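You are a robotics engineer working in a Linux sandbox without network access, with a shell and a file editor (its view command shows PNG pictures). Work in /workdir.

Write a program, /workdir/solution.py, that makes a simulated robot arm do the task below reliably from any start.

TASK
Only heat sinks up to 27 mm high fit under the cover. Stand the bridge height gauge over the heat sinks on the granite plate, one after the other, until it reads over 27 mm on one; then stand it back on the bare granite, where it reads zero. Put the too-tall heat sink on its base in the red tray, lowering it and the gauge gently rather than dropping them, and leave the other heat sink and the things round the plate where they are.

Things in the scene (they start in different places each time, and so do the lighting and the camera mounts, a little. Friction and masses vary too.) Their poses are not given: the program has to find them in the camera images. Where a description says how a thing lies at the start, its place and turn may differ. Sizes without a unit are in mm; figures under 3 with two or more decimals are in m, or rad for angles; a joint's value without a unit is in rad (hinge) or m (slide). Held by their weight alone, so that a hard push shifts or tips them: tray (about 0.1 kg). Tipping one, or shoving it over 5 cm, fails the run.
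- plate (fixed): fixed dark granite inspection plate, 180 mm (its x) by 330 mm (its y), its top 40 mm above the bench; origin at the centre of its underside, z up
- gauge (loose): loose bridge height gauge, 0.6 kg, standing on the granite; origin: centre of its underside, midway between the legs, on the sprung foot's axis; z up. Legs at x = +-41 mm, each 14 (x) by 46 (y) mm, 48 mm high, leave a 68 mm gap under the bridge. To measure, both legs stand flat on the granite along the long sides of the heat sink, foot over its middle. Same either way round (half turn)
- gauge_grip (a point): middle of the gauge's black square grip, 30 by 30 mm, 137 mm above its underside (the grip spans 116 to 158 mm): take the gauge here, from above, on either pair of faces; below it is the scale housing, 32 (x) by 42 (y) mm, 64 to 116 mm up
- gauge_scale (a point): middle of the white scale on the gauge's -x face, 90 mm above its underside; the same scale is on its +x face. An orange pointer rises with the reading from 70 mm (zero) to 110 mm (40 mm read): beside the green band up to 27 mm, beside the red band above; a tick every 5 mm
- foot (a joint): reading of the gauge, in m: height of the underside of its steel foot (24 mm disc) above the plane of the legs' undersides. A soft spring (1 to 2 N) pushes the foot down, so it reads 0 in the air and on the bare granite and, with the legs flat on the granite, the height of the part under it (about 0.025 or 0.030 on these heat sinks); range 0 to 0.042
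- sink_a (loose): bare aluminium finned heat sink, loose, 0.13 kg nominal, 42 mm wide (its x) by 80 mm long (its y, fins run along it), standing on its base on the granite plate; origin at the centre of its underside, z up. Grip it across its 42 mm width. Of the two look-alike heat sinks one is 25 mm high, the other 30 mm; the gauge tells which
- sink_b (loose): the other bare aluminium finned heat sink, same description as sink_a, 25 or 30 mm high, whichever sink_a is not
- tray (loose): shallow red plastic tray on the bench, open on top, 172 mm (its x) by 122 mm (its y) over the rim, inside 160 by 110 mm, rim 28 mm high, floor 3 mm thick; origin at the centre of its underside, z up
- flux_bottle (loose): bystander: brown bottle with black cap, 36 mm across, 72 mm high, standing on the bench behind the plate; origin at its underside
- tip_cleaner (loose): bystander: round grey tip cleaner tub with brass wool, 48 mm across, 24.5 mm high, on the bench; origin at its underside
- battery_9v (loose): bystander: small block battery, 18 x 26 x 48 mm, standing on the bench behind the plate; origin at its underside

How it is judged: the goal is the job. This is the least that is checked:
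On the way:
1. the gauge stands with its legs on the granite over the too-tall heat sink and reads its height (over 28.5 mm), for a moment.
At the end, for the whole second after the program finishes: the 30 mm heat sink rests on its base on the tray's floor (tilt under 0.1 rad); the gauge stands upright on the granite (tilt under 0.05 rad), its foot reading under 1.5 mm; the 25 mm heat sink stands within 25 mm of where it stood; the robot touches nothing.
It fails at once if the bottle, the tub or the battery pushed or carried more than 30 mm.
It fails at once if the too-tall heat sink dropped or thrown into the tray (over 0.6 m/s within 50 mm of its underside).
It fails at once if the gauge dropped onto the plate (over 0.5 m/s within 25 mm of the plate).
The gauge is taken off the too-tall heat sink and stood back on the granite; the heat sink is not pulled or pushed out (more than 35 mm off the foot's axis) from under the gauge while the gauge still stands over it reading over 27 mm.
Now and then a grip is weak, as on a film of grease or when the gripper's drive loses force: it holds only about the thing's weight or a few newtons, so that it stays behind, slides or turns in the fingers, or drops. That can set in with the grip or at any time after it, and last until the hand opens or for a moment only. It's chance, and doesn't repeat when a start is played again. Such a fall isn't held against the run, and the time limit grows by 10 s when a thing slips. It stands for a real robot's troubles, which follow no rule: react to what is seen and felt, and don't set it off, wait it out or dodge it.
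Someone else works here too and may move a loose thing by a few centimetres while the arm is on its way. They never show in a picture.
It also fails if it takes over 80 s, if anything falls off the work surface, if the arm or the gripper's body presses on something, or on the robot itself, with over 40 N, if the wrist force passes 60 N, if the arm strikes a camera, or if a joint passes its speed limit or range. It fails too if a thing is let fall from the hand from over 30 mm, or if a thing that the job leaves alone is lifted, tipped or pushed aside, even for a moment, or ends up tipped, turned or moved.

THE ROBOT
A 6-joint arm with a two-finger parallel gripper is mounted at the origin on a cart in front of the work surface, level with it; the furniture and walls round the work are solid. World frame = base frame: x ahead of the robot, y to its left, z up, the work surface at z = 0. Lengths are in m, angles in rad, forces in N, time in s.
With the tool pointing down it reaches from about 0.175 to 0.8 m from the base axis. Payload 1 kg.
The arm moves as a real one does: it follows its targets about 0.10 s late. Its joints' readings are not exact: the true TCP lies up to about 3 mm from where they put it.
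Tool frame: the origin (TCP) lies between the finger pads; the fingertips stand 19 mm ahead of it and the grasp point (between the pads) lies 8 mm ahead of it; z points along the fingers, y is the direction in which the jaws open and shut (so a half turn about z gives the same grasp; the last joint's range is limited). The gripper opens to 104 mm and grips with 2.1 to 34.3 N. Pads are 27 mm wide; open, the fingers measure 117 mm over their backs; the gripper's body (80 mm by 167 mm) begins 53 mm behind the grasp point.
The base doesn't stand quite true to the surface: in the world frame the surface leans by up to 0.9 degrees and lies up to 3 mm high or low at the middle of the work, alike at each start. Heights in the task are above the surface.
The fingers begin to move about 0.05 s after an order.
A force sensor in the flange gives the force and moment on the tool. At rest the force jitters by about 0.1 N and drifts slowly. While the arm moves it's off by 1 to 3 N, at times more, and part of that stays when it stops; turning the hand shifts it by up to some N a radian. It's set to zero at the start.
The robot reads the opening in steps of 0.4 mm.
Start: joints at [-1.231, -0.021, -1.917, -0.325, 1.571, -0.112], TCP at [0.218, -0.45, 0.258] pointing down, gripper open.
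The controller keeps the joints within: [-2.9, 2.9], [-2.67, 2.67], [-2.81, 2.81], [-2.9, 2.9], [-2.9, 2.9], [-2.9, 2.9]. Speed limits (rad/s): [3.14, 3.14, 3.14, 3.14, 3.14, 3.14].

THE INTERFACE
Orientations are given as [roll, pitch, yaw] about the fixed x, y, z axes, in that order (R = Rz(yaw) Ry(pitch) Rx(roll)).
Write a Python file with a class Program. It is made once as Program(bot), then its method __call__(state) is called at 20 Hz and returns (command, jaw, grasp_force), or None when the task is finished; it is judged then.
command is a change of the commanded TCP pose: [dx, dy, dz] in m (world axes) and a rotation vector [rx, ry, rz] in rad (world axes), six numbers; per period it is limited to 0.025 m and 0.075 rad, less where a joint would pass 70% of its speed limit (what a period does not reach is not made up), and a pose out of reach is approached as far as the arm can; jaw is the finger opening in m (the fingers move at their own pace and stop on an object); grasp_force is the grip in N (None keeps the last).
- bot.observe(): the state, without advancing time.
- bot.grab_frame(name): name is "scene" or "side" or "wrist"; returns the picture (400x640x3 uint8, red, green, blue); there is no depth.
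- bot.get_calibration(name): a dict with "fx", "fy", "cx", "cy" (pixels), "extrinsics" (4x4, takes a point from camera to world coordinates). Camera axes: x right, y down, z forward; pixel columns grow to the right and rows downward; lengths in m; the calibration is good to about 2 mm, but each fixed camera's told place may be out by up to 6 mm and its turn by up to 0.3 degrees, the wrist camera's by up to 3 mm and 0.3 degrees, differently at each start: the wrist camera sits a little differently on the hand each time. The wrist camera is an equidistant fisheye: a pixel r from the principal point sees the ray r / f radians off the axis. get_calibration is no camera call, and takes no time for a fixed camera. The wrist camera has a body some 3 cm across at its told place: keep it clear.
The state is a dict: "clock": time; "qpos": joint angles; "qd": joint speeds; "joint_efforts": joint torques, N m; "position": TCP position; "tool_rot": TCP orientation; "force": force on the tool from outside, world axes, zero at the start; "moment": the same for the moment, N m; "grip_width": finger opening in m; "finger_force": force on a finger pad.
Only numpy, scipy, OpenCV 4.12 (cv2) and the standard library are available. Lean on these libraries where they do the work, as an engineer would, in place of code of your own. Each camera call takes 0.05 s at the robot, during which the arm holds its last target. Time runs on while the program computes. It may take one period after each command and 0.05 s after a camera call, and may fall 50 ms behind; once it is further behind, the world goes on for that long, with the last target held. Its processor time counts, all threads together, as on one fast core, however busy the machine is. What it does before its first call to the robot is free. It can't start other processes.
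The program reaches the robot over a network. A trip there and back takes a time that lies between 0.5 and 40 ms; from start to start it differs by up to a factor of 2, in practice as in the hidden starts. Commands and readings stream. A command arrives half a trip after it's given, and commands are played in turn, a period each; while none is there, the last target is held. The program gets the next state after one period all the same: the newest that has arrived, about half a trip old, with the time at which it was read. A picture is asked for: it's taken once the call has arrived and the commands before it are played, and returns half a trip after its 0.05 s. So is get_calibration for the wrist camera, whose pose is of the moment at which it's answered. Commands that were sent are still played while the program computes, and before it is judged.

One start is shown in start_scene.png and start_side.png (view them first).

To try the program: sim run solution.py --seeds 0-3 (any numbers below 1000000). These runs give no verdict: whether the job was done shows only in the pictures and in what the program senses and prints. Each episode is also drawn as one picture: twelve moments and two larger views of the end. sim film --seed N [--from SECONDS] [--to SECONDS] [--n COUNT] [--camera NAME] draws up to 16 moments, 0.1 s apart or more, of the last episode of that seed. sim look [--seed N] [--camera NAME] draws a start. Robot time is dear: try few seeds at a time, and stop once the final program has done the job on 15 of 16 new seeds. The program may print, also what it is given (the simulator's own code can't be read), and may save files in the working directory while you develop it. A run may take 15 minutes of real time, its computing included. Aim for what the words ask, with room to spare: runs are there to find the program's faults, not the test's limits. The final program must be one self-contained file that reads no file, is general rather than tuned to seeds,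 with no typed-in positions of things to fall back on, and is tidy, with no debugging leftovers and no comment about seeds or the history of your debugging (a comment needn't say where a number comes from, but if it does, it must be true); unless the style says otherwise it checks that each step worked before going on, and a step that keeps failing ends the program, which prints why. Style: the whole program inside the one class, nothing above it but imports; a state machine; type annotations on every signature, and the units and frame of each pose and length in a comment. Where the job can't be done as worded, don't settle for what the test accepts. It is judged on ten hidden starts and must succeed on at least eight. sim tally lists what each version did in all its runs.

View /workdir/start_scene.png

View /workdir/start_side.png

```bash
cd /workdir; ls -la; sim --help; sim run --help; sim look --help; sim film --help; nproc; python3 -c "import cv2,scipy,numpy;print(cv2.__version__,scipy.__version__,numpy.__version__)"; python3 --version
```

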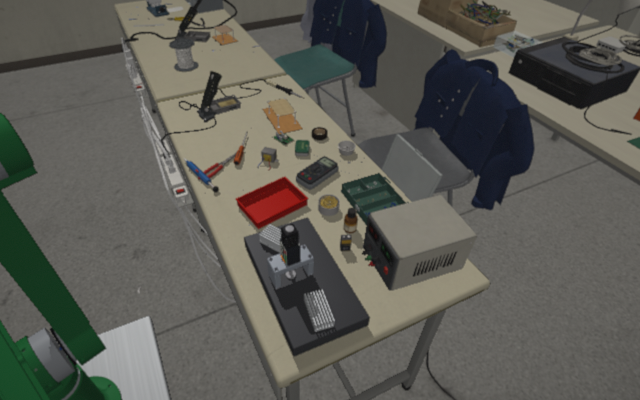

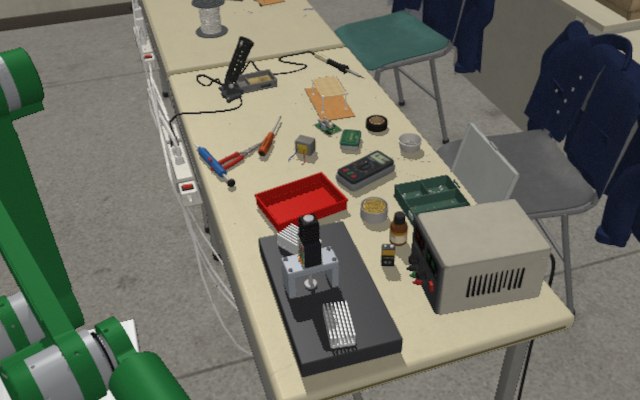

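```text
total 712
drwxr-xr-x  3 agent agent   4096 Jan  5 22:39 .
drwxr-xr-x 23 root  root    4096 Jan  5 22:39 ..
drwxr-xr-x  2 agent agent   4096 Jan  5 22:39 pics
-rw-r--r--  1 agent agent 327816 Jan  1  1970 start_scene.png
-rw-r--r--  1 agent agent 383379 Jan  1  1970 start_side.png
usage: sim [-h] {run,look,film,tally} ...

positional arguments:
  {run,look,film,tally}

options:
  -h, --help            show this help message and exit
usage: sim run [-h] [--seeds SEEDS] [--film] program

positional arguments:
  program

options:
  -h, --help     show this help message and exit
  --seeds SEEDS
  --film
usage: sim look [-h] [--seed SEED] [--camera CAMERA]

options:
  -h, --help       show this help message and exit
  --seed SEED
  --camera CAMERA
usage: sim film [-h] [--seed SEED] [--from START] [--to STOP] [--n N]
                [--camera CAMERA]

options:
  -h, --help       show this help message and exit
  --seed SEED
  --from START
  --to STOP
  --n N
  --camera CAMERA
4
4.12.0 1.16.1 2.3.5
Python 3.13.15
```

```bash
cd /workdir; ls pics; sim tally; for s in 0 1 2; do sim look --seed $s --camera wrist; done; sim look --seed 1; ls pics
```

```text
no runs yet
picture: /workdir/pics/look_1.png
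picture: /workdir/pics/look_2.png
picture: /workdir/pics/look_3.png
picture: /workdir/pics/look_4.png
look_1.png
look_2.png
look_3.png
look_4.png
```

View /workdir/pics/look_1.png

View /workdir/pics/look_2.png

View /workdir/pics/look_4.png

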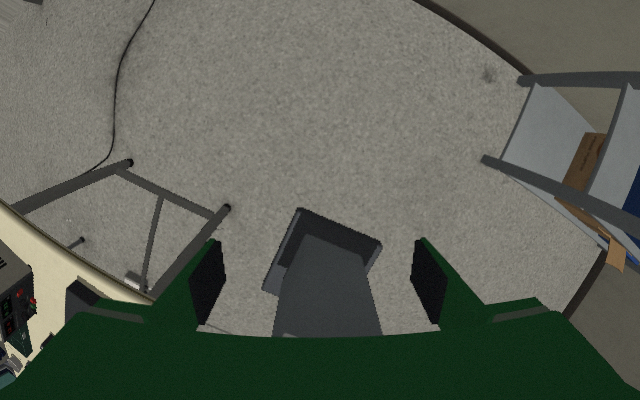

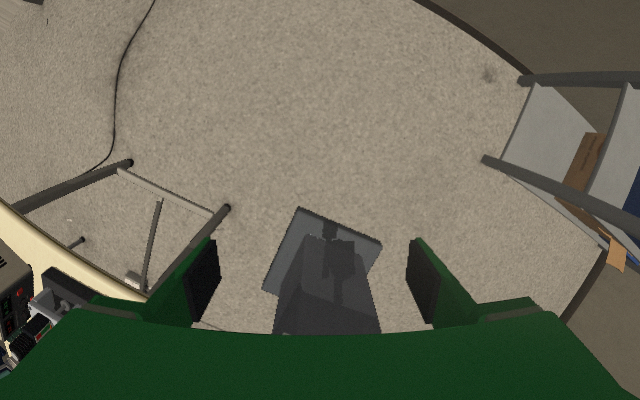

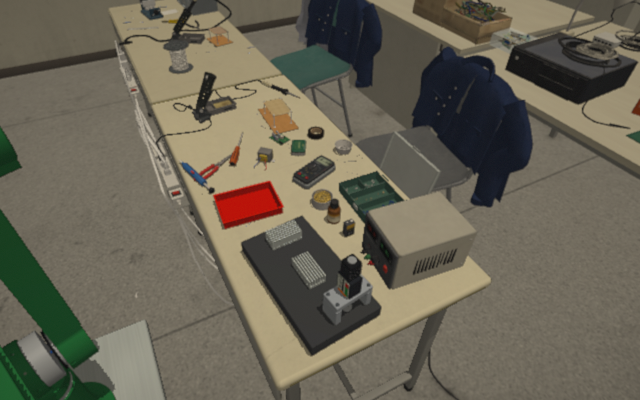

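```bash
cd /workdir; mkdir -p d; cat > probe0.py <<'E'
import numpy as np, cv2, pickle, glob, os, time
class Program:
    def __init__(s, bot):
        s.bot=bot
    def __call__(s, st):
        np.set_printoptions(precision=4,suppress=True)
        d={'st':st}
        for c in ('scene','side','wrist'):
            d[c]=(s.bot.grab_frame(c), s.bot.get_calibration(c))
        tag='%.5f'%d['scene'][1]['extrinsics'][0][3]
        print(tag, os.getcwd())
        if not glob.glob('/workdir/d/s_*'):
            print(st)
            for c in ('scene','side','wrist'): print(c,d[c][1])
        pickle.dump(d,open('/workdir/d/s_%s.pkl'%tag,'wb'))
        return None
E
time sim run probe0.py --seeds 0-11; ls d pics
```

```text
seed 0: ran (1.53 s)
  peaks (forces smoothed over 0.04 s; joint_speed as a share of its limit): {'wrist_N': 0.01, 'joint_speed': 0.0}
  printed:
    0.23209 /workdir
    {'clock': 0.0, 'qpos': array([-1.2287, -0.0206, -1.9203, -0.3202,  1.5724, -0.1119]), 'qd': array([ 0.0004, -0.0005, -0.0005,  0.0002, -0.0013,  0.0002]), 'joint_efforts': array([  0.0034, -10.324 ,   9.1357,  -1.8679,  -0.0172,   0.021 ]), 'position': array([ 0.2188, -0.4473,  0.2548]), 'tool_rot': array([-3.139 ,  0.0085, -1.1169]), 'force': array([0., 0., 0.]), 'moment': array([-0.0001, -0.0007,  0.0004]), 'finger_force': 0.0, 'grip_width': 0.103846}
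    scene {'fx': 411.63307629742366, 'fy': 411.63307629742366, 'cx': 305.1695533520284, 'cy': 200.1172297022649, 'extrinsics': array([[ 0.8937, -0.3204,  0.3141,  0.2321],
           [-0.448 , -0.5995,  0.6633, -0.4614],
           [-0.0243, -0.7335, -0.6793,  0.8048],
           [ 0.    ,  0.    ,  0.    ,  1.    ]])}
    side {'fx': 670.0434075059508, 'fy': 670.0434075059508, 'cx': 328.8777895728107, 'cy': 200.7964026621806, 'extrinsics': array([[ 0.9308, -0.2374,  0.2781,  0.1896],
           [-0.3652, -0.565 ,  0.7399, -0.7662],
           [-0.0185, -0.7902, -0.6126,  0.93  ],
           [ 0.    ,  0.    ,  0.    ,  1.    ]])}
    wrist {'fx': 309.70691628693146, 'fy': 309.70691628693146, 'cx': 319.1586904673357, 'cy': 198.24769432500196, 'extrinsics': array([[-0.8993, -0.4176, -0.1296,  0.2515],
           [-0.4373,  0.8576,  0.2707, -0.5195],
           [-0.0019,  0.3001, -0.9539,  0.3824],
           [ 0.    ,  0.    ,  0.    ,  1.    ]])}
seed 1: ran (1.6 s)
  peaks (forces smoothed over 0.04 s; joint_speed as a share of its limit): {'wrist_N': 0.01, 'joint_speed': 0.0}
  printed:
    0.24826 /workdir
seed 2: ran (1.59 s)
  peaks (forces smoothed over 0.04 s; joint_speed as a share of its limit): {'wrist_N': 0.01, 'joint_speed': 0.0}
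  printed:
    0.22741 /workdir
seed 3: ran (1.57 s)
  peaks (forces smoothed over 0.04 s; joint_speed as a share of its limit): {'wrist_N': 0.01, 'joint_speed': 0.0}
  printed:
    0.23695 /workdir
seed 4: ran (1.53 s)
  peaks (forces smoothed over 0.04 s; joint_speed as a share of its limit): {'wrist_N': 0.01, 'joint_speed': 0.0}
  printed:
    0.24341 /workdir
seed 5: ran (1.54 s)
  peaks (forces smoothed over 0.04 s; joint_speed as a share of its limit): {'wrist_N': 0.01, 'joint_speed': 0.0}
  printed:
    0.23899 /workdir
seed 6: ran (1.56 s)
  peaks (forces smoothed over 0.04 s; joint_speed as a share of its limit): {'wrist_N': 0.01, 'joint_speed': 0.0}
  printed:
    0.24976 /workdir
seed 7: ran (1.55 s)
  peaks (forces smoothed over 0.04 s; joint_speed as a share of its limit): {'wrist_N': 0.01, 'joint_speed': 0.0}
  printed:
    0.21817 /workdir
seed 8: ran (1.59 s)
  peaks (forces smoothed over 0.04 s; joint_speed as a share of its limit): {'wrist_N': 0.01, 'joint_speed': 0.0}
  printed:
    0.21717 /workdir
seed 9: ran (1.54 s)
  peaks (forces smoothed over 0.04 s; joint_speed as a share of its limit): {'wrist_N': 0.01, 'joint_speed': 0.0}
  printed:
    0.22863 /workdir
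seed 10: ran (1.56 s)
  peaks (forces smoothed over 0.04 s; joint_speed as a share of its limit): {'wrist_N': 0.01, 'joint_speed': 0.0}
  printed:
    0.21893 /workdir
seed 11: ran (1.59 s)
  peaks (forces smoothed over 0.04 s; joint_speed as a share of its limit): {'wrist_N': 0.01, 'joint_speed': 0.0}
  printed:
    0.21935 /workdir
12 run
d:
s_0.21717.pkl
s_0.21817.pkl
s_0.21893.pkl
s_0.21935.pkl
s_0.22741.pkl
s_0.22863.pkl
s_0.23209.pkl
s_0.23695.pkl
s_0.23899.pkl
s_0.24341.pkl
s_0.24826.pkl
s_0.24976.pkl

pics:
look_1.png
look_2.png
look_3.png
look_4.png

real	0m17.319s
user	0m0.037s
sys	0m0.005s
```

```bash
cd /workdir; i=0; for t in 0.23209 0.24826 0.22741 0.23695 0.24341 0.23899 0.24976 0.21817 0.21717 0.22863 0.21893 0.21935; do mv d/s_$t.pkl d/start$i.pkl; i=$((i+1)); done
cat > v0.py <<'E'
import pickle,cv2,numpy as np
from scipy.spatial.transform import Rotation as R
np.set_printoptions(precision=4,suppress=True)
T=[];O=[]
for i in range(12):
    d=pickle.load(open(f'd/start{i}.pkl','rb'))
    im,c=d['side']
    T.append(cv2.resize(im[140:400,200:500],None,fx=1.5,fy=1.5,interpolation=cv2.INTER_CUBIC))
    E=c['extrinsics']
    xs=np.arange(0.75,0.3,-0.0015); ys=np.arange(0.35,-0.3,-0.0015)
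    X,Y=np.meshgrid(xs,ys,indexing='ij'); P=np.stack([X,Y,X*0+0.04],-1)
    q=(P-E[:3,3])@E[:3,:3]
    O.append(cv2.remap(im,(c['fx']*q[...,0]/q[...,2]+c['cx']).astype('f4'),(c['fy']*q[...,1]/q[...,2]+c['cy']).astype('f4'),cv2.INTER_LINEAR))
    st=d['st'];M=np.eye(4);M[:3,:3]=R.from_euler('xyz',st['tool_rot']).as_matrix();M[:3,3]=st['position']
    H=np.linalg.inv(M)@d['wrist'][1]['extrinsics']
    print(H[:3,3],R.from_matrix(H[:3,:3]).as_euler('xyz',degrees=True),d['scene'][1]['extrinsics'][:3,3],E[:3,3], d['wrist'][1]['fx'])
print(H)
g=lambda T:np.vstack([np.hstack(T[i:i+4]) for i in (0,4,8)])[...,::-1]
cv2.imwrite('a.png',g(T));cv2.imwrite('b.png',g(O))
E
python3 v0.py
```

View /workdir/a.png

View /workdir/b.png

```text
[ 0.0781  0.0019 -0.1282] [-16.9789   0.0405  90.0793] [ 0.2321 -0.4614  0.8048] [ 0.1896 -0.7662  0.93  ] 309.70691628693146
[ 0.0781  0.0019 -0.1283] [-16.9774   0.041   90.0776] [ 0.2483 -0.443   0.8076] [ 0.2072 -0.7613  0.9532] 309.70691628693146
[ 0.0781  0.002  -0.1283] [-16.977    0.0397  90.0782] [ 0.2274 -0.4617  0.8134] [ 0.2122 -0.7663  0.9483] 309.70691628693146
[ 0.0781  0.0019 -0.1283] [-16.9767   0.0425  90.0785] [ 0.237  -0.4501  0.8177] [ 0.1892 -0.7688  0.945 ] 309.70691628693146
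[ 0.0781  0.0019 -0.1283] [-16.9763   0.0413  90.0785] [ 0.2434 -0.4393  0.8293] [ 0.1962 -0.76    0.9538] 309.70691628693146
[ 0.0781  0.0019 -0.1282] [-16.9795   0.0411  90.08  ] [ 0.239  -0.4337  0.8062] [ 0.2181 -0.7714  0.9391] 309.70691628693146
[ 0.0781  0.0019 -0.1283] [-16.9783   0.0395  90.0759] [ 0.2498 -0.4336  0.8303] [ 0.1924 -0.7713  0.9542] 309.70691628693146
[ 0.0781  0.0019 -0.1283] [-16.9785   0.0411  90.0785] [ 0.2182 -0.4547  0.8018] [ 0.1914 -0.7852  0.9242] 309.70691628693146
[ 0.0781  0.0019 -0.1283] [-16.975    0.042   90.0767] [ 0.2172 -0.442   0.825 ] [ 0.2181 -0.7582  0.9471] 309.70691628693146
[ 0.0781  0.002  -0.1282] [-16.9778   0.0395  90.0788] [ 0.2286 -0.4292  0.8055] [ 0.2084 -0.7859  0.9369] 309.70691628693146
[ 0.0781  0.0019 -0.1283] [-16.9751   0.0418  90.0791] [ 0.2189 -0.4402  0.8037] [ 0.2042 -0.7459  0.93  ] 309.70691628693146
[ 0.0781  0.002  -0.1283] [-16.9783   0.0412  90.078 ] [ 0.2193 -0.4377  0.8258] [ 0.1949 -0.7689  0.935 ] 309.70691628693146
[[-0.0014 -0.9564 -0.292   0.0781]
 [ 1.     -0.0015  0.0003  0.002 ]
 [-0.0007 -0.292   0.9564 -0.1283]
 [ 0.      0.      0.      1.    ]]
```

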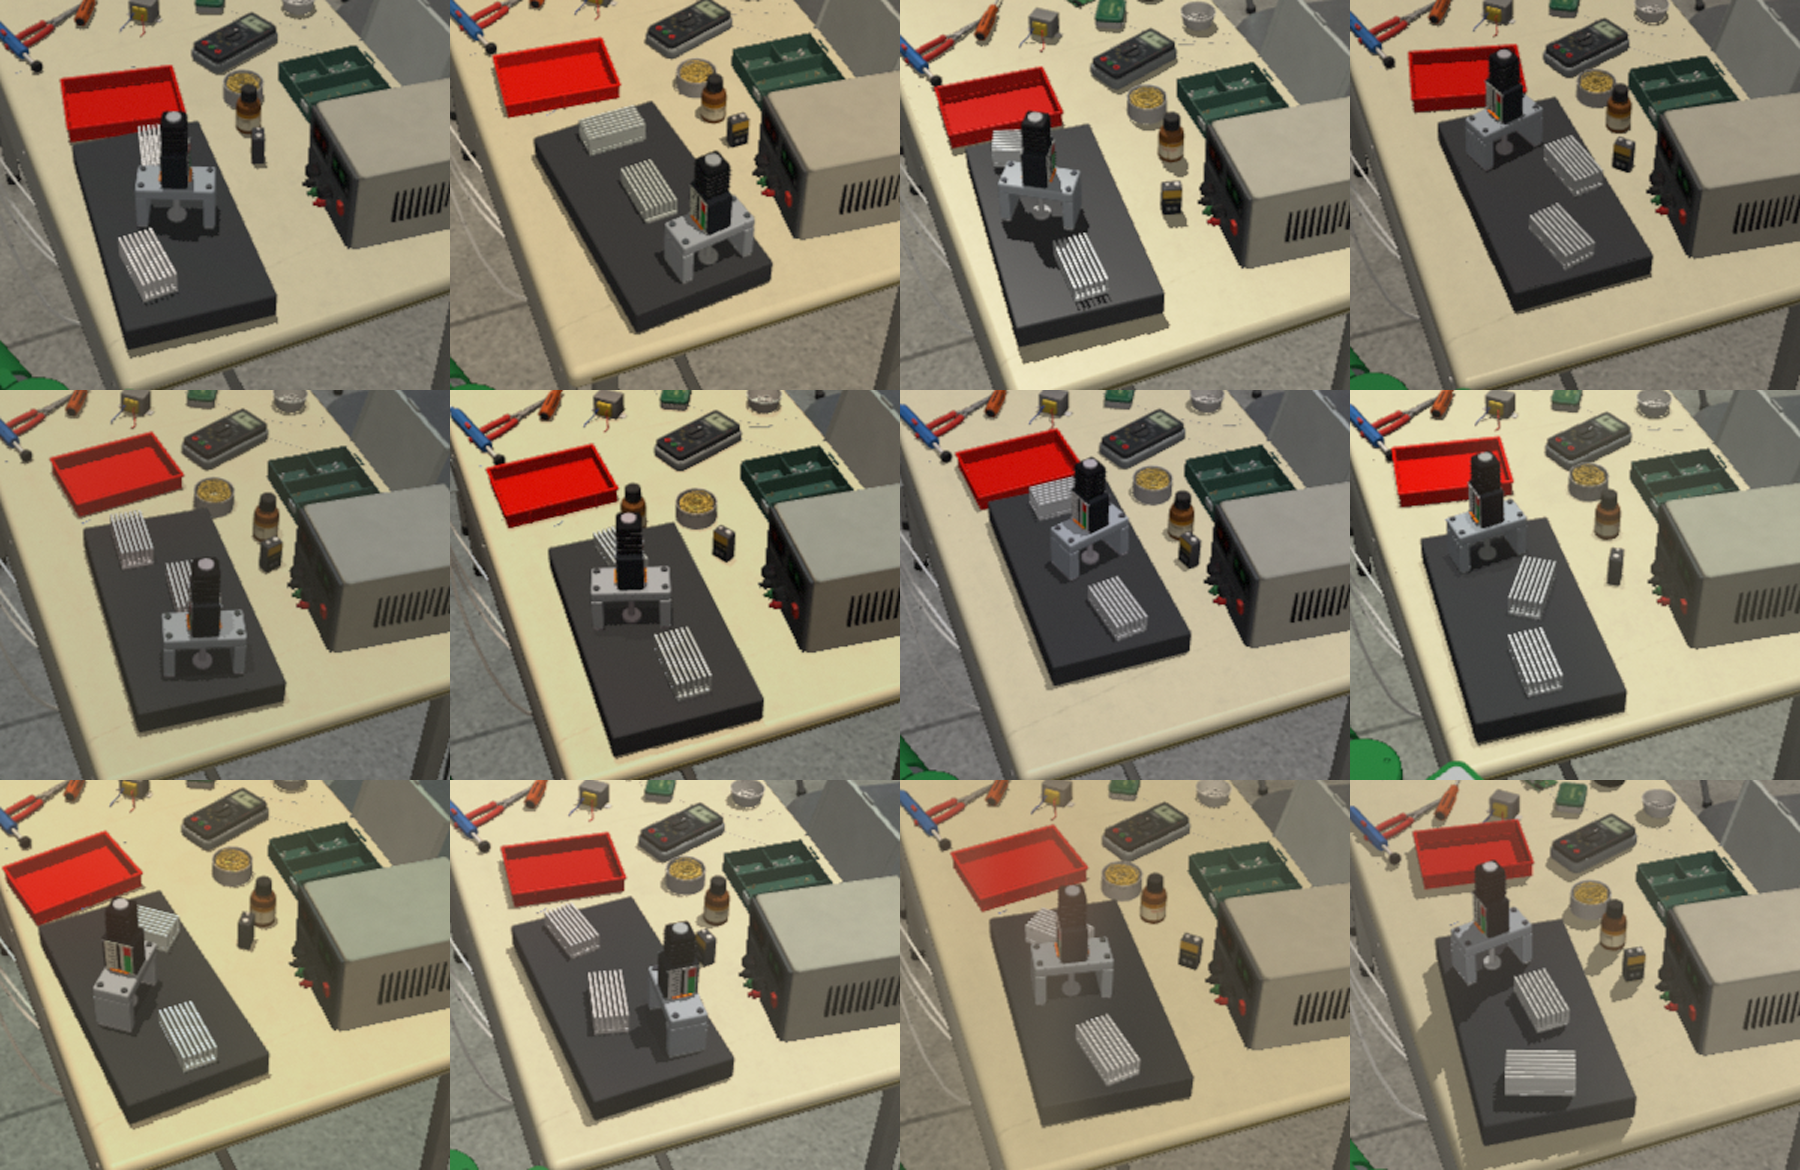

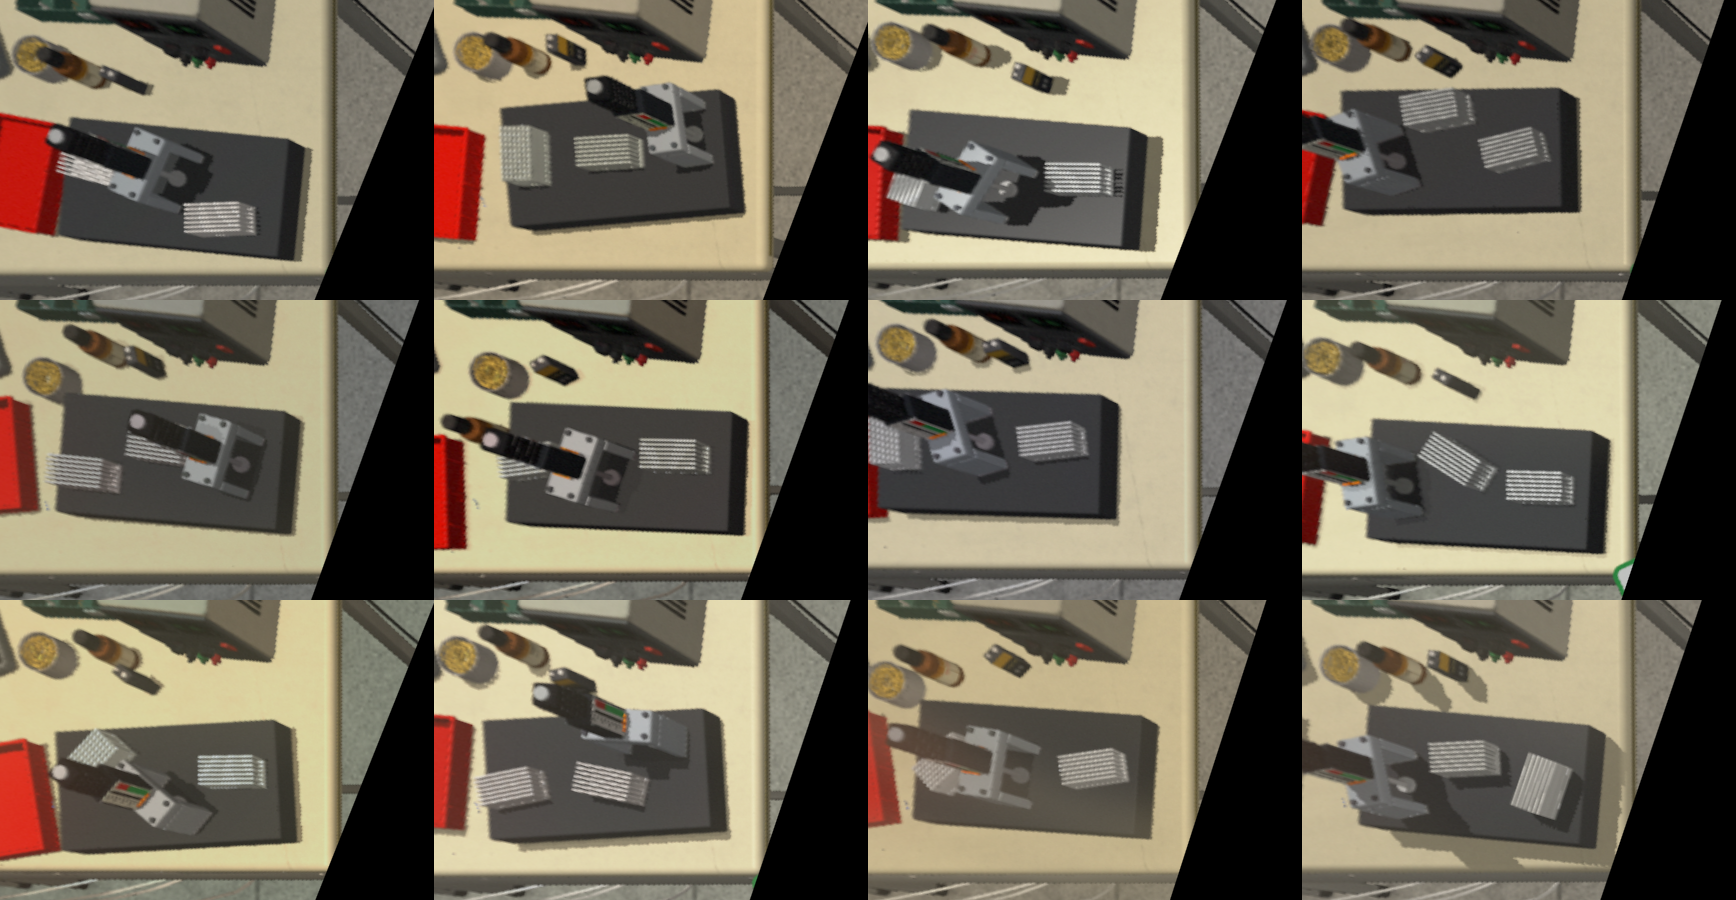

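```bash
cd /workdir; cat > probe1.py <<'E'
import numpy as np, cv2, pickle, glob, os, time
from scipy.spatial.transform import Rotation as R
TAGS='0.23209 0.24826 0.22741 0.23695 0.24341 0.23899 0.24976 0.21817 0.21717 0.22863 0.21893 0.21935'.split()
class Program:
    def __init__(s, bot):
        s.bot=bot; s.g=s.run(); s.log=[]
    def __call__(s, st):
        s.st=st; s.log.append(st)
        return next(s.g,None)
    def move(s,p,yaw,v=0.4):
        p=np.array(p);Rt=R.from_euler('xyz',[np.pi,0,yaw]); rv=(Rt*s.R.inv()).as_rotvec(); d=p-s.p
        n=int(max(np.linalg.norm(d)/v*1.5,np.linalg.norm(rv)/1.3*1.5,0.5)*20)+1
        u=np.linspace(0,1,n+1);u=np.diff(3*u*u-2*u**3)
        for k in u: yield np.r_[d,rv]*k,0.104,None
        s.p=p;s.R=Rt
        for k in range(6): yield np.zeros(6),0.104,None
    def run(s):
        np.set_printoptions(precision=4,suppress=True)
        s.p=s.st['position'].copy(); s.R=R.from_euler('xyz',s.st['tool_rot'])
        i=TAGS.index('%.5f'%s.bot.get_calibration('scene')['extrinsics'][0][3])
        V=[]
        for p,y in [((.42,-.03,.27),0),((.42,.08,.27),0),((.42,.19,.27),0)]:
            yield from s.move(p,y)
            V.append((s.bot.grab_frame('wrist'),s.bot.get_calibration('wrist'),s.st))
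            print(s.st['clock'],s.st['position']-p,s.st['tool_rot'],s.st['qpos'],s.st['force'])
        pickle.dump((V,s.log),open('d/w%d.pkl'%i,'wb'))
E
sim run probe1.py --seeds 0-3; sim run probe1.py --seeds 8-11 | grep seed
python3 - <<'E'
import pickle,cv2,numpy as np
cv2.imwrite('a.png',np.vstack([np.hstack([v[0] for v in pickle.load(open(f'd/w{i}.pkl','rb'))[0]]) for i in (0,2,10)])[...,::-1])
E
```

View /workdir/a.png

```text
seed 0: ran (5.33 s)
  peaks (forces smoothed over 0.04 s; joint_speed as a share of its limit): {'wrist_N': 1.65, 'joint_speed': 0.33}
  printed:
    2.0417 [-0.0009 -0.0019  0.0024] [ 3.1395 -0.008  -0.0012] [-0.2088 -0.2792 -2.097  -0.2553  1.5704 -0.2076] [-4.9968 -1.5799 -0.7522]
    2.9833 [-0.0006 -0.0026  0.0027] [ 3.1391 -0.0085 -0.0026] [ 0.0527 -0.2593 -2.0818 -0.2601  1.5679  0.0553] [-4.855  -2.0428 -0.1455]
    3.925 [-0.0006 -0.0024  0.0027] [ 3.1391 -0.0086 -0.002 ] [ 0.3009 -0.1568 -2.0001 -0.28    1.5659  0.303 ] [-5.2248 -2.2346 -0.308 ]
seed 1: ran (5.45 s)
  peaks (forces smoothed over 0.04 s; joint_speed as a share of its limit): {'wrist_N': 1.65, 'joint_speed': 0.33}
  printed:
    2.0333 [-0.001  -0.0018  0.0024] [ 3.1395 -0.0079 -0.0012] [-0.2088 -0.2794 -2.0972 -0.2552  1.5704 -0.2076] [1.476  3.5684 0.3453]
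    3.0167 [-0.0006 -0.0026  0.0027] [ 3.1391 -0.0086 -0.0025] [ 0.0526 -0.2594 -2.0819 -0.26    1.5679  0.0552] [1.0646 3.33   0.0493]
    4.0 [-0.0006 -0.0024  0.0027] [ 3.1391 -0.0085 -0.0018] [ 0.301  -0.1568 -2.0001 -0.2799  1.5659  0.3028] [1.2571 3.4105 0.3509]
seed 2: ran (5.42 s)
  peaks (forces smoothed over 0.04 s; joint_speed as a share of its limit): {'wrist_N': 1.65, 'joint_speed': 0.33}
  printed:
    2.0333 [-0.001  -0.0019  0.0024] [ 3.1396 -0.008  -0.0012] [-0.2088 -0.2794 -2.0972 -0.2552  1.5705 -0.2076] [ 0.0079  0.9859 -0.1142]
    3.0083 [-0.0006 -0.0026  0.0027] [ 3.1391 -0.0085 -0.0026] [ 0.0526 -0.2594 -2.0819 -0.26    1.5679  0.0552] [-0.0948  0.6279 -0.6634]
    3.975 [-0.0006 -0.0024  0.0027] [ 3.1391 -0.0086 -0.0018] [ 0.301  -0.1569 -2.0001 -0.2799  1.5659  0.3028] [-0.0816  0.8747  0.3307]
seed 3: ran (5.38 s)
  peaks (forces smoothed over 0.04 s; joint_speed as a share of its limit): {'wrist_N': 1.65, 'joint_speed': 0.33}
  printed:
    2.0417 [-0.001  -0.0018  0.0024] [ 3.1395 -0.008  -0.0012] [-0.2088 -0.2793 -2.0971 -0.2552  1.5704 -0.2076] [-1.0894 -0.4163 -1.0015]
    3.0 [-0.0006 -0.0026  0.0027] [ 3.1391 -0.0085 -0.0026] [ 0.0527 -0.2594 -2.0819 -0.26    1.5678  0.0553] [-1.1092 -0.5704 -0.4656]
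    3.9583 [-0.0007 -0.0024  0.0027] [ 3.1391 -0.0086 -0.0019] [ 0.301  -0.1569 -2.0001 -0.2799  1.5658  0.3028] [-1.1374 -0.033  -0.6194]
seed 0 drawn, picture: /workdir/pics/film_16_0.png
seed 1 drawn, picture: /workdir/pics/film_16_1.png
seed 2 drawn, picture: /workdir/pics/film_16_2.png
seed 3 drawn, picture: /workdir/pics/film_16_3.png
4 run
seed 8: ran (5.41 s)
seed 9: ran (5.37 s)
seed 10: ran (5.36 s)
seed 11: ran (5.42 s)
seed 8 drawn, picture: /workdir/pics/film_20_8.png
seed 9 drawn, picture: /workdir/pics/film_20_9.png
seed 10 drawn, picture: /workdir/pics/film_20_10.png
seed 11 drawn, picture: /workdir/pics/film_20_11.png
```

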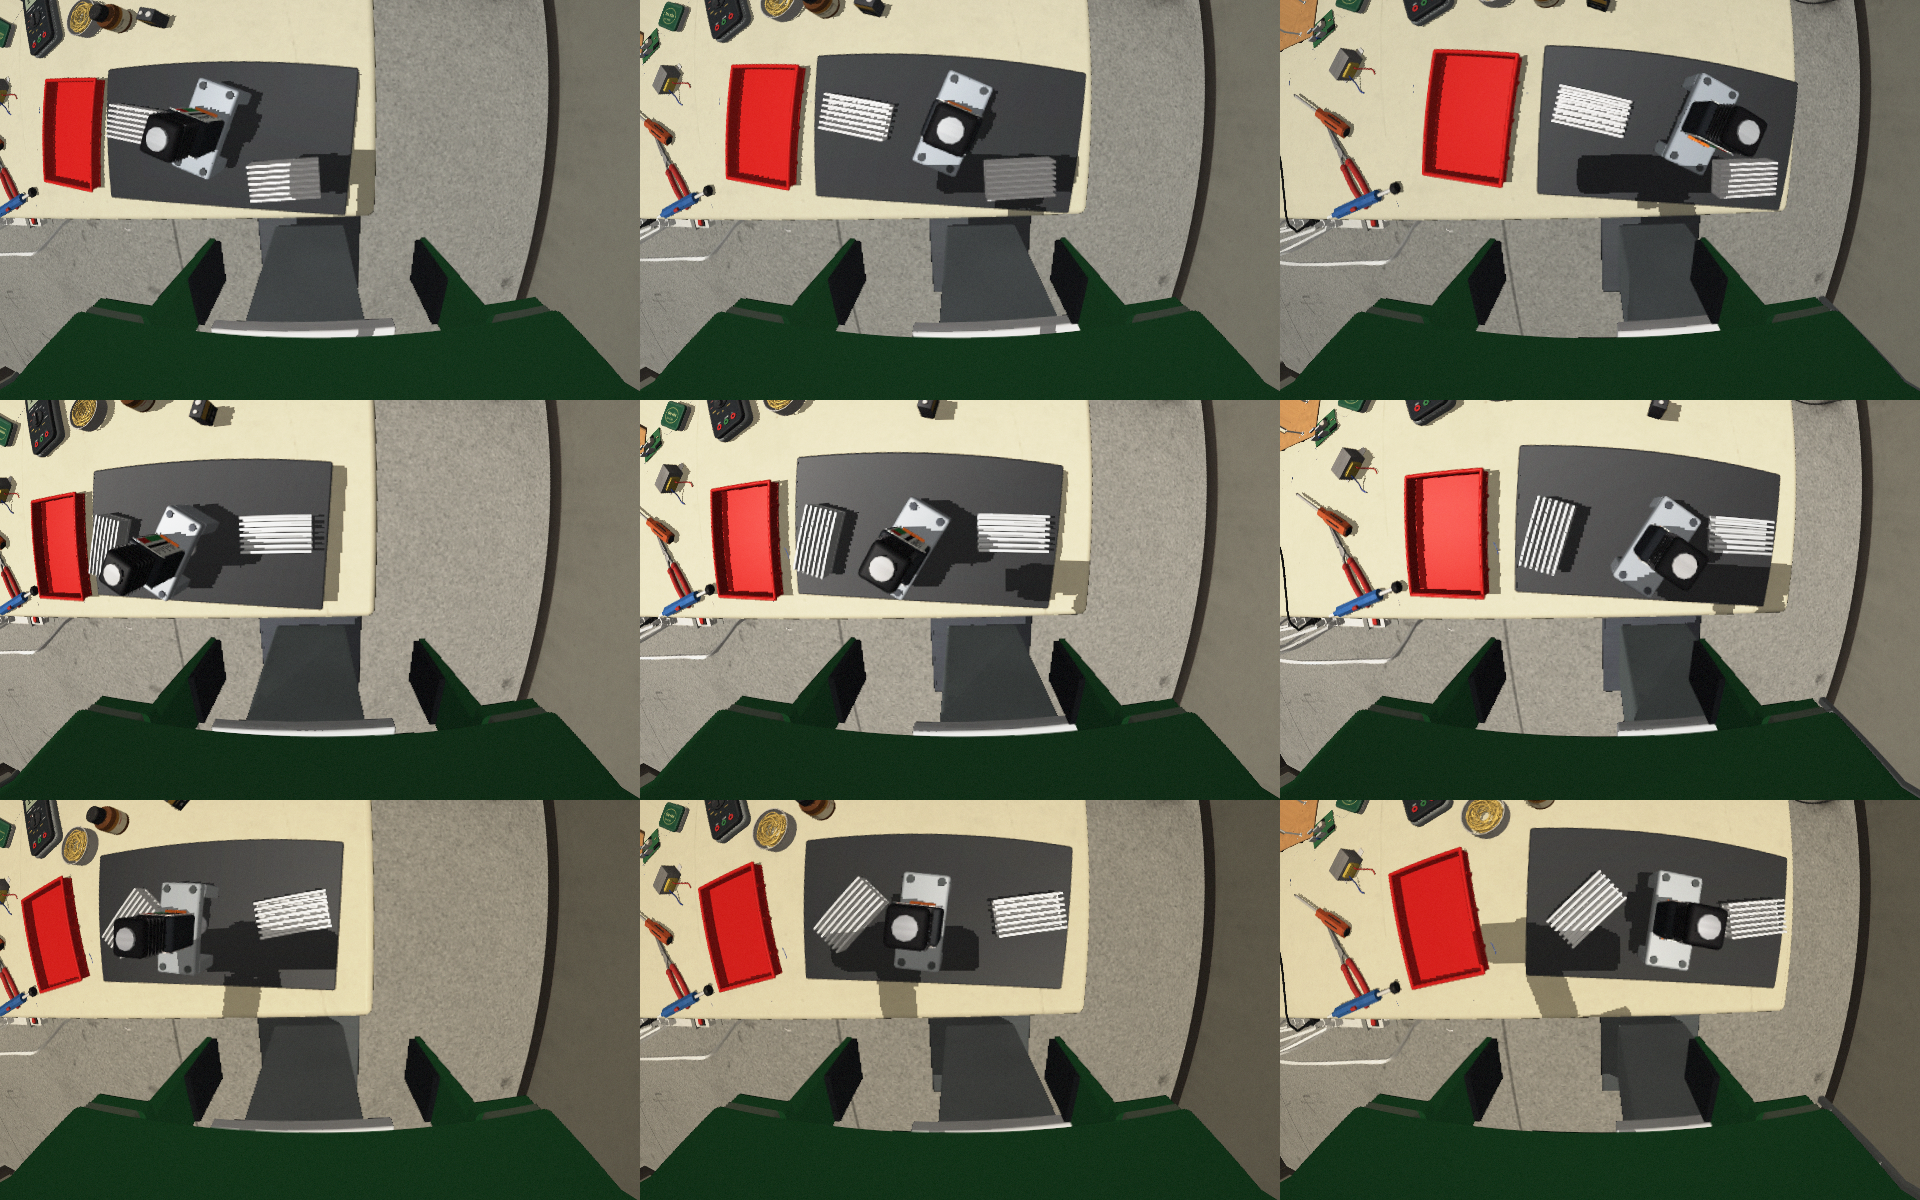

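```bash
cd /workdir; cat > u.py <<'E'
import pickle,cv2,numpy as np
np.set_printoptions(precision=4,suppress=True,linewidth=160)
def proj(c,P):
    E=c['extrinsics'];q=(P-E[:3,3])@E[:3,:3];r=np.hypot(q[...,0],q[...,1])+1e-9;t=np.arctan2(r,q[...,2])/r
    return (c['fx']*q[...,0]*t+c['cx']).astype('f4'),(c['fy']*q[...,1]*t+c['cy']).astype('f4')
def rect(im,c,cx,cy,hx,hy,z,res):
    X,Y=np.meshgrid(np.arange(cx+hx,cx-hx+1e-9,-res),np.arange(cy+hy,cy-hy+1e-9,-res),indexing='ij')
    return cv2.remap(im,*proj(c,np.stack([X,Y,X*0+z],-1)),cv2.INTER_CUBIC)
E
python3 - <<'E'
from u import *
R=[]
for i,k in ((0,1),(2,1),(1,1),(9,1),(11,0),(8,2)):
    im,c,st=pickle.load(open(f'd/w{i}.pkl','rb'))[0][k]
    R.append(rect(im,c,.5,.07,.12,.19,.0675,.0004))
cv2.imwrite('a.png',np.vstack([np.hstack(R[i:i+2]) for i in (0,2,4)])[...,::-1])
L=pickle.load(open('d/w0.pkl','rb'))[1]
for s in L[:45]: print(s['clock'],s['position'],s['tool_rot'],s['force'])
E
```

View /workdir/a.png

```text
0.0 [ 0.2188 -0.4473  0.2548] [-3.139   0.0085 -1.1169] [0. 0. 0.]
0.0417 [ 0.2188 -0.4473  0.2548] [-3.139   0.0085 -1.1169] [ 0.3278 -0.2081  0.0441]
0.0917 [ 0.2188 -0.4473  0.2551] [-3.1391  0.0081 -1.1168] [-0.1298 -0.3085  0.1488]
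0.1417 [ 0.2187 -0.4469  0.2559] [-3.1393  0.0058 -1.1153] [ 0.2381 -0.1048  0.0095]
0.1917 [ 0.2179 -0.4456  0.2567] [ 3.1387  0.0044 -1.112 ] [-1.4462 -0.6261 -0.1411]
0.2417 [ 0.2208 -0.4411  0.2571] [-3.1412  0.003  -1.1007] [-0.4959 -0.0572 -0.3855]
0.2917 [ 0.2237 -0.4353  0.2576] [ 3.14    0.0019 -1.0836] [-0.2288 -0.9408 -0.5275]
0.3417 [ 0.2278 -0.4277  0.2581] [ 3.1399  0.0007 -1.0624] [-1.0332  0.4796  0.0018]
0.3917 [ 0.2324 -0.4185  0.2586] [ 3.1398  0.0005 -1.0377] [-1.8577 -0.6411  0.7561]
0.4417 [ 0.2376 -0.408   0.259 ] [ 3.1398  0.0002 -1.0094] [-0.8943 -0.8115  0.3755]
0.4917 [ 0.2434 -0.3963  0.2594] [ 3.1399 -0.0001 -0.9779] [-1.0262 -0.0516  0.2602]
0.5417 [ 0.2497 -0.3834  0.26  ] [ 3.14   -0.0004 -0.9434] [-2.0077 -0.5876 -1.4567]
0.5917 [ 0.2565 -0.3695  0.2605] [ 3.14   -0.0008 -0.9062] [-2.4286  0.0387 -1.2334]
0.6417 [ 0.2637 -0.3548  0.2611] [ 3.14   -0.0012 -0.8666] [-1.91    0.9015  0.234 ]
0.6917 [ 0.2713 -0.3392  0.2617] [ 3.14   -0.0016 -0.825 ] [-2.8019  0.1477 -0.1609]
0.7417 [ 0.2793 -0.323   0.2623] [ 3.14   -0.0021 -0.7815] [-3.8606 -0.9031 -0.3122]
0.7917 [ 0.2874 -0.3063  0.2629] [ 3.14   -0.0025 -0.7367] [-2.708   0.1913 -0.9336]
0.8417 [ 0.2958 -0.2891  0.2636] [ 3.1399 -0.003  -0.6906] [-2.5188 -1.1205 -0.4463]
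0.8917 [ 0.3043 -0.2716  0.2642] [ 3.1399 -0.0035 -0.6437] [-3.0055 -0.7986 -1.6632]
0.9417 [ 0.313  -0.2539  0.2648] [ 3.1403 -0.0041 -0.5962] [-3.3558 -1.5612 -0.8763]
0.9917 [ 0.3218 -0.2359  0.2655] [ 3.1414 -0.0048 -0.5484] [-3.0398  0.0229 -0.8338]
1.0417 [ 0.3306 -0.2178  0.2661] [-3.1404 -0.0056 -0.5   ] [-3.1011  0.2477  0.3158]
1.0917 [ 0.3393 -0.1998  0.2668] [-3.141  -0.0059 -0.4507] [-3.6943 -0.6165 -0.1551]
1.1417 [ 0.3482 -0.1815  0.2674] [-3.1397 -0.0066 -0.4019] [-2.8451  0.9196 -0.0812]
1.1917 [ 0.3558 -0.165   0.2678] [ 3.1402 -0.0063 -0.3565] [-3.4645 -1.0087  0.0538]
1.2417 [ 0.3631 -0.1479  0.2675] [-3.1412 -0.0049 -0.3124] [-5.0909 -0.0178 -0.5204]
1.2917 [ 0.3704 -0.1318  0.2679] [-3.1405 -0.005  -0.2699] [-5.3669 -1.8378 -0.2654]
1.3417 [ 0.3774 -0.1166  0.2684] [-3.1401 -0.0048 -0.2294] [-4.8602 -0.8224 -1.4569]
1.3917 [ 0.384  -0.1023  0.2689] [-3.1401 -0.005  -0.1912] [-4.5557 -0.2642 -0.7672]
1.4417 [ 0.3903 -0.089   0.2694] [-3.1403 -0.0053 -0.1556] [-4.1762 -2.1712 -0.3316]
1.4917 [ 0.396  -0.0768  0.2699] [-3.1404 -0.0056 -0.1229] [-4.1325 -0.7835 -0.0763]
1.5417 [ 0.4012 -0.0658  0.2703] [-3.1406 -0.0057 -0.0936] [-4.9452 -0.8248 -0.4349]
1.5917 [ 0.4057 -0.0561  0.2706] [-3.1407 -0.0059 -0.0676] [-5.1288 -0.6281  0.1764]
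1.6417 [ 0.4096 -0.0478  0.2709] [-3.1408 -0.006  -0.0456] [-4.0658 -1.4847  0.908 ]
1.6917 [ 0.4127 -0.0411  0.2712] [-3.1408 -0.0061 -0.0279] [-5.1185 -1.8994 -0.6996]
1.7417 [ 0.4151 -0.0362  0.2714] [-3.1411 -0.0062 -0.0148] [-4.2488 -1.2169 -0.2701]
1.7917 [ 0.4169 -0.0332  0.2717] [ 3.1414 -0.0067 -0.0067] [-5.2575 -1.3008 -0.4725]
1.8417 [ 0.4179 -0.0319  0.272 ] [ 3.1407 -0.0071 -0.0028] [-5.1593 -1.7581 -0.3094]
1.8917 [ 0.4184 -0.0317  0.2722] [ 3.1402 -0.0074 -0.0015] [-4.7645 -1.647  -0.3622]
1.9417 [ 0.4187 -0.0317  0.2723] [ 3.1397 -0.0076 -0.0013] [-4.7615 -1.7848 -0.5636]
1.9917 [ 0.4189 -0.0318  0.2724] [ 3.1396 -0.0078 -0.0012] [-4.8332 -1.4569 -0.5552]
2.0417 [ 0.4191 -0.0319  0.2724] [ 3.1395 -0.008  -0.0012] [-4.9968 -1.5799 -0.7522]
2.1833 [ 0.4193 -0.032   0.2725] [ 3.1393 -0.0082 -0.0012] [-5.2217 -1.407  -0.7805]
2.2333 [ 0.4193 -0.0319  0.2726] [ 3.1392 -0.0083 -0.0017] [-5.3124 -1.4336 -0.8403]
2.2833 [ 0.4192 -0.0319  0.2726] [ 3.132  -0.0069 -0.0045] [-5.2067 -4.9803 -0.202 ]
```

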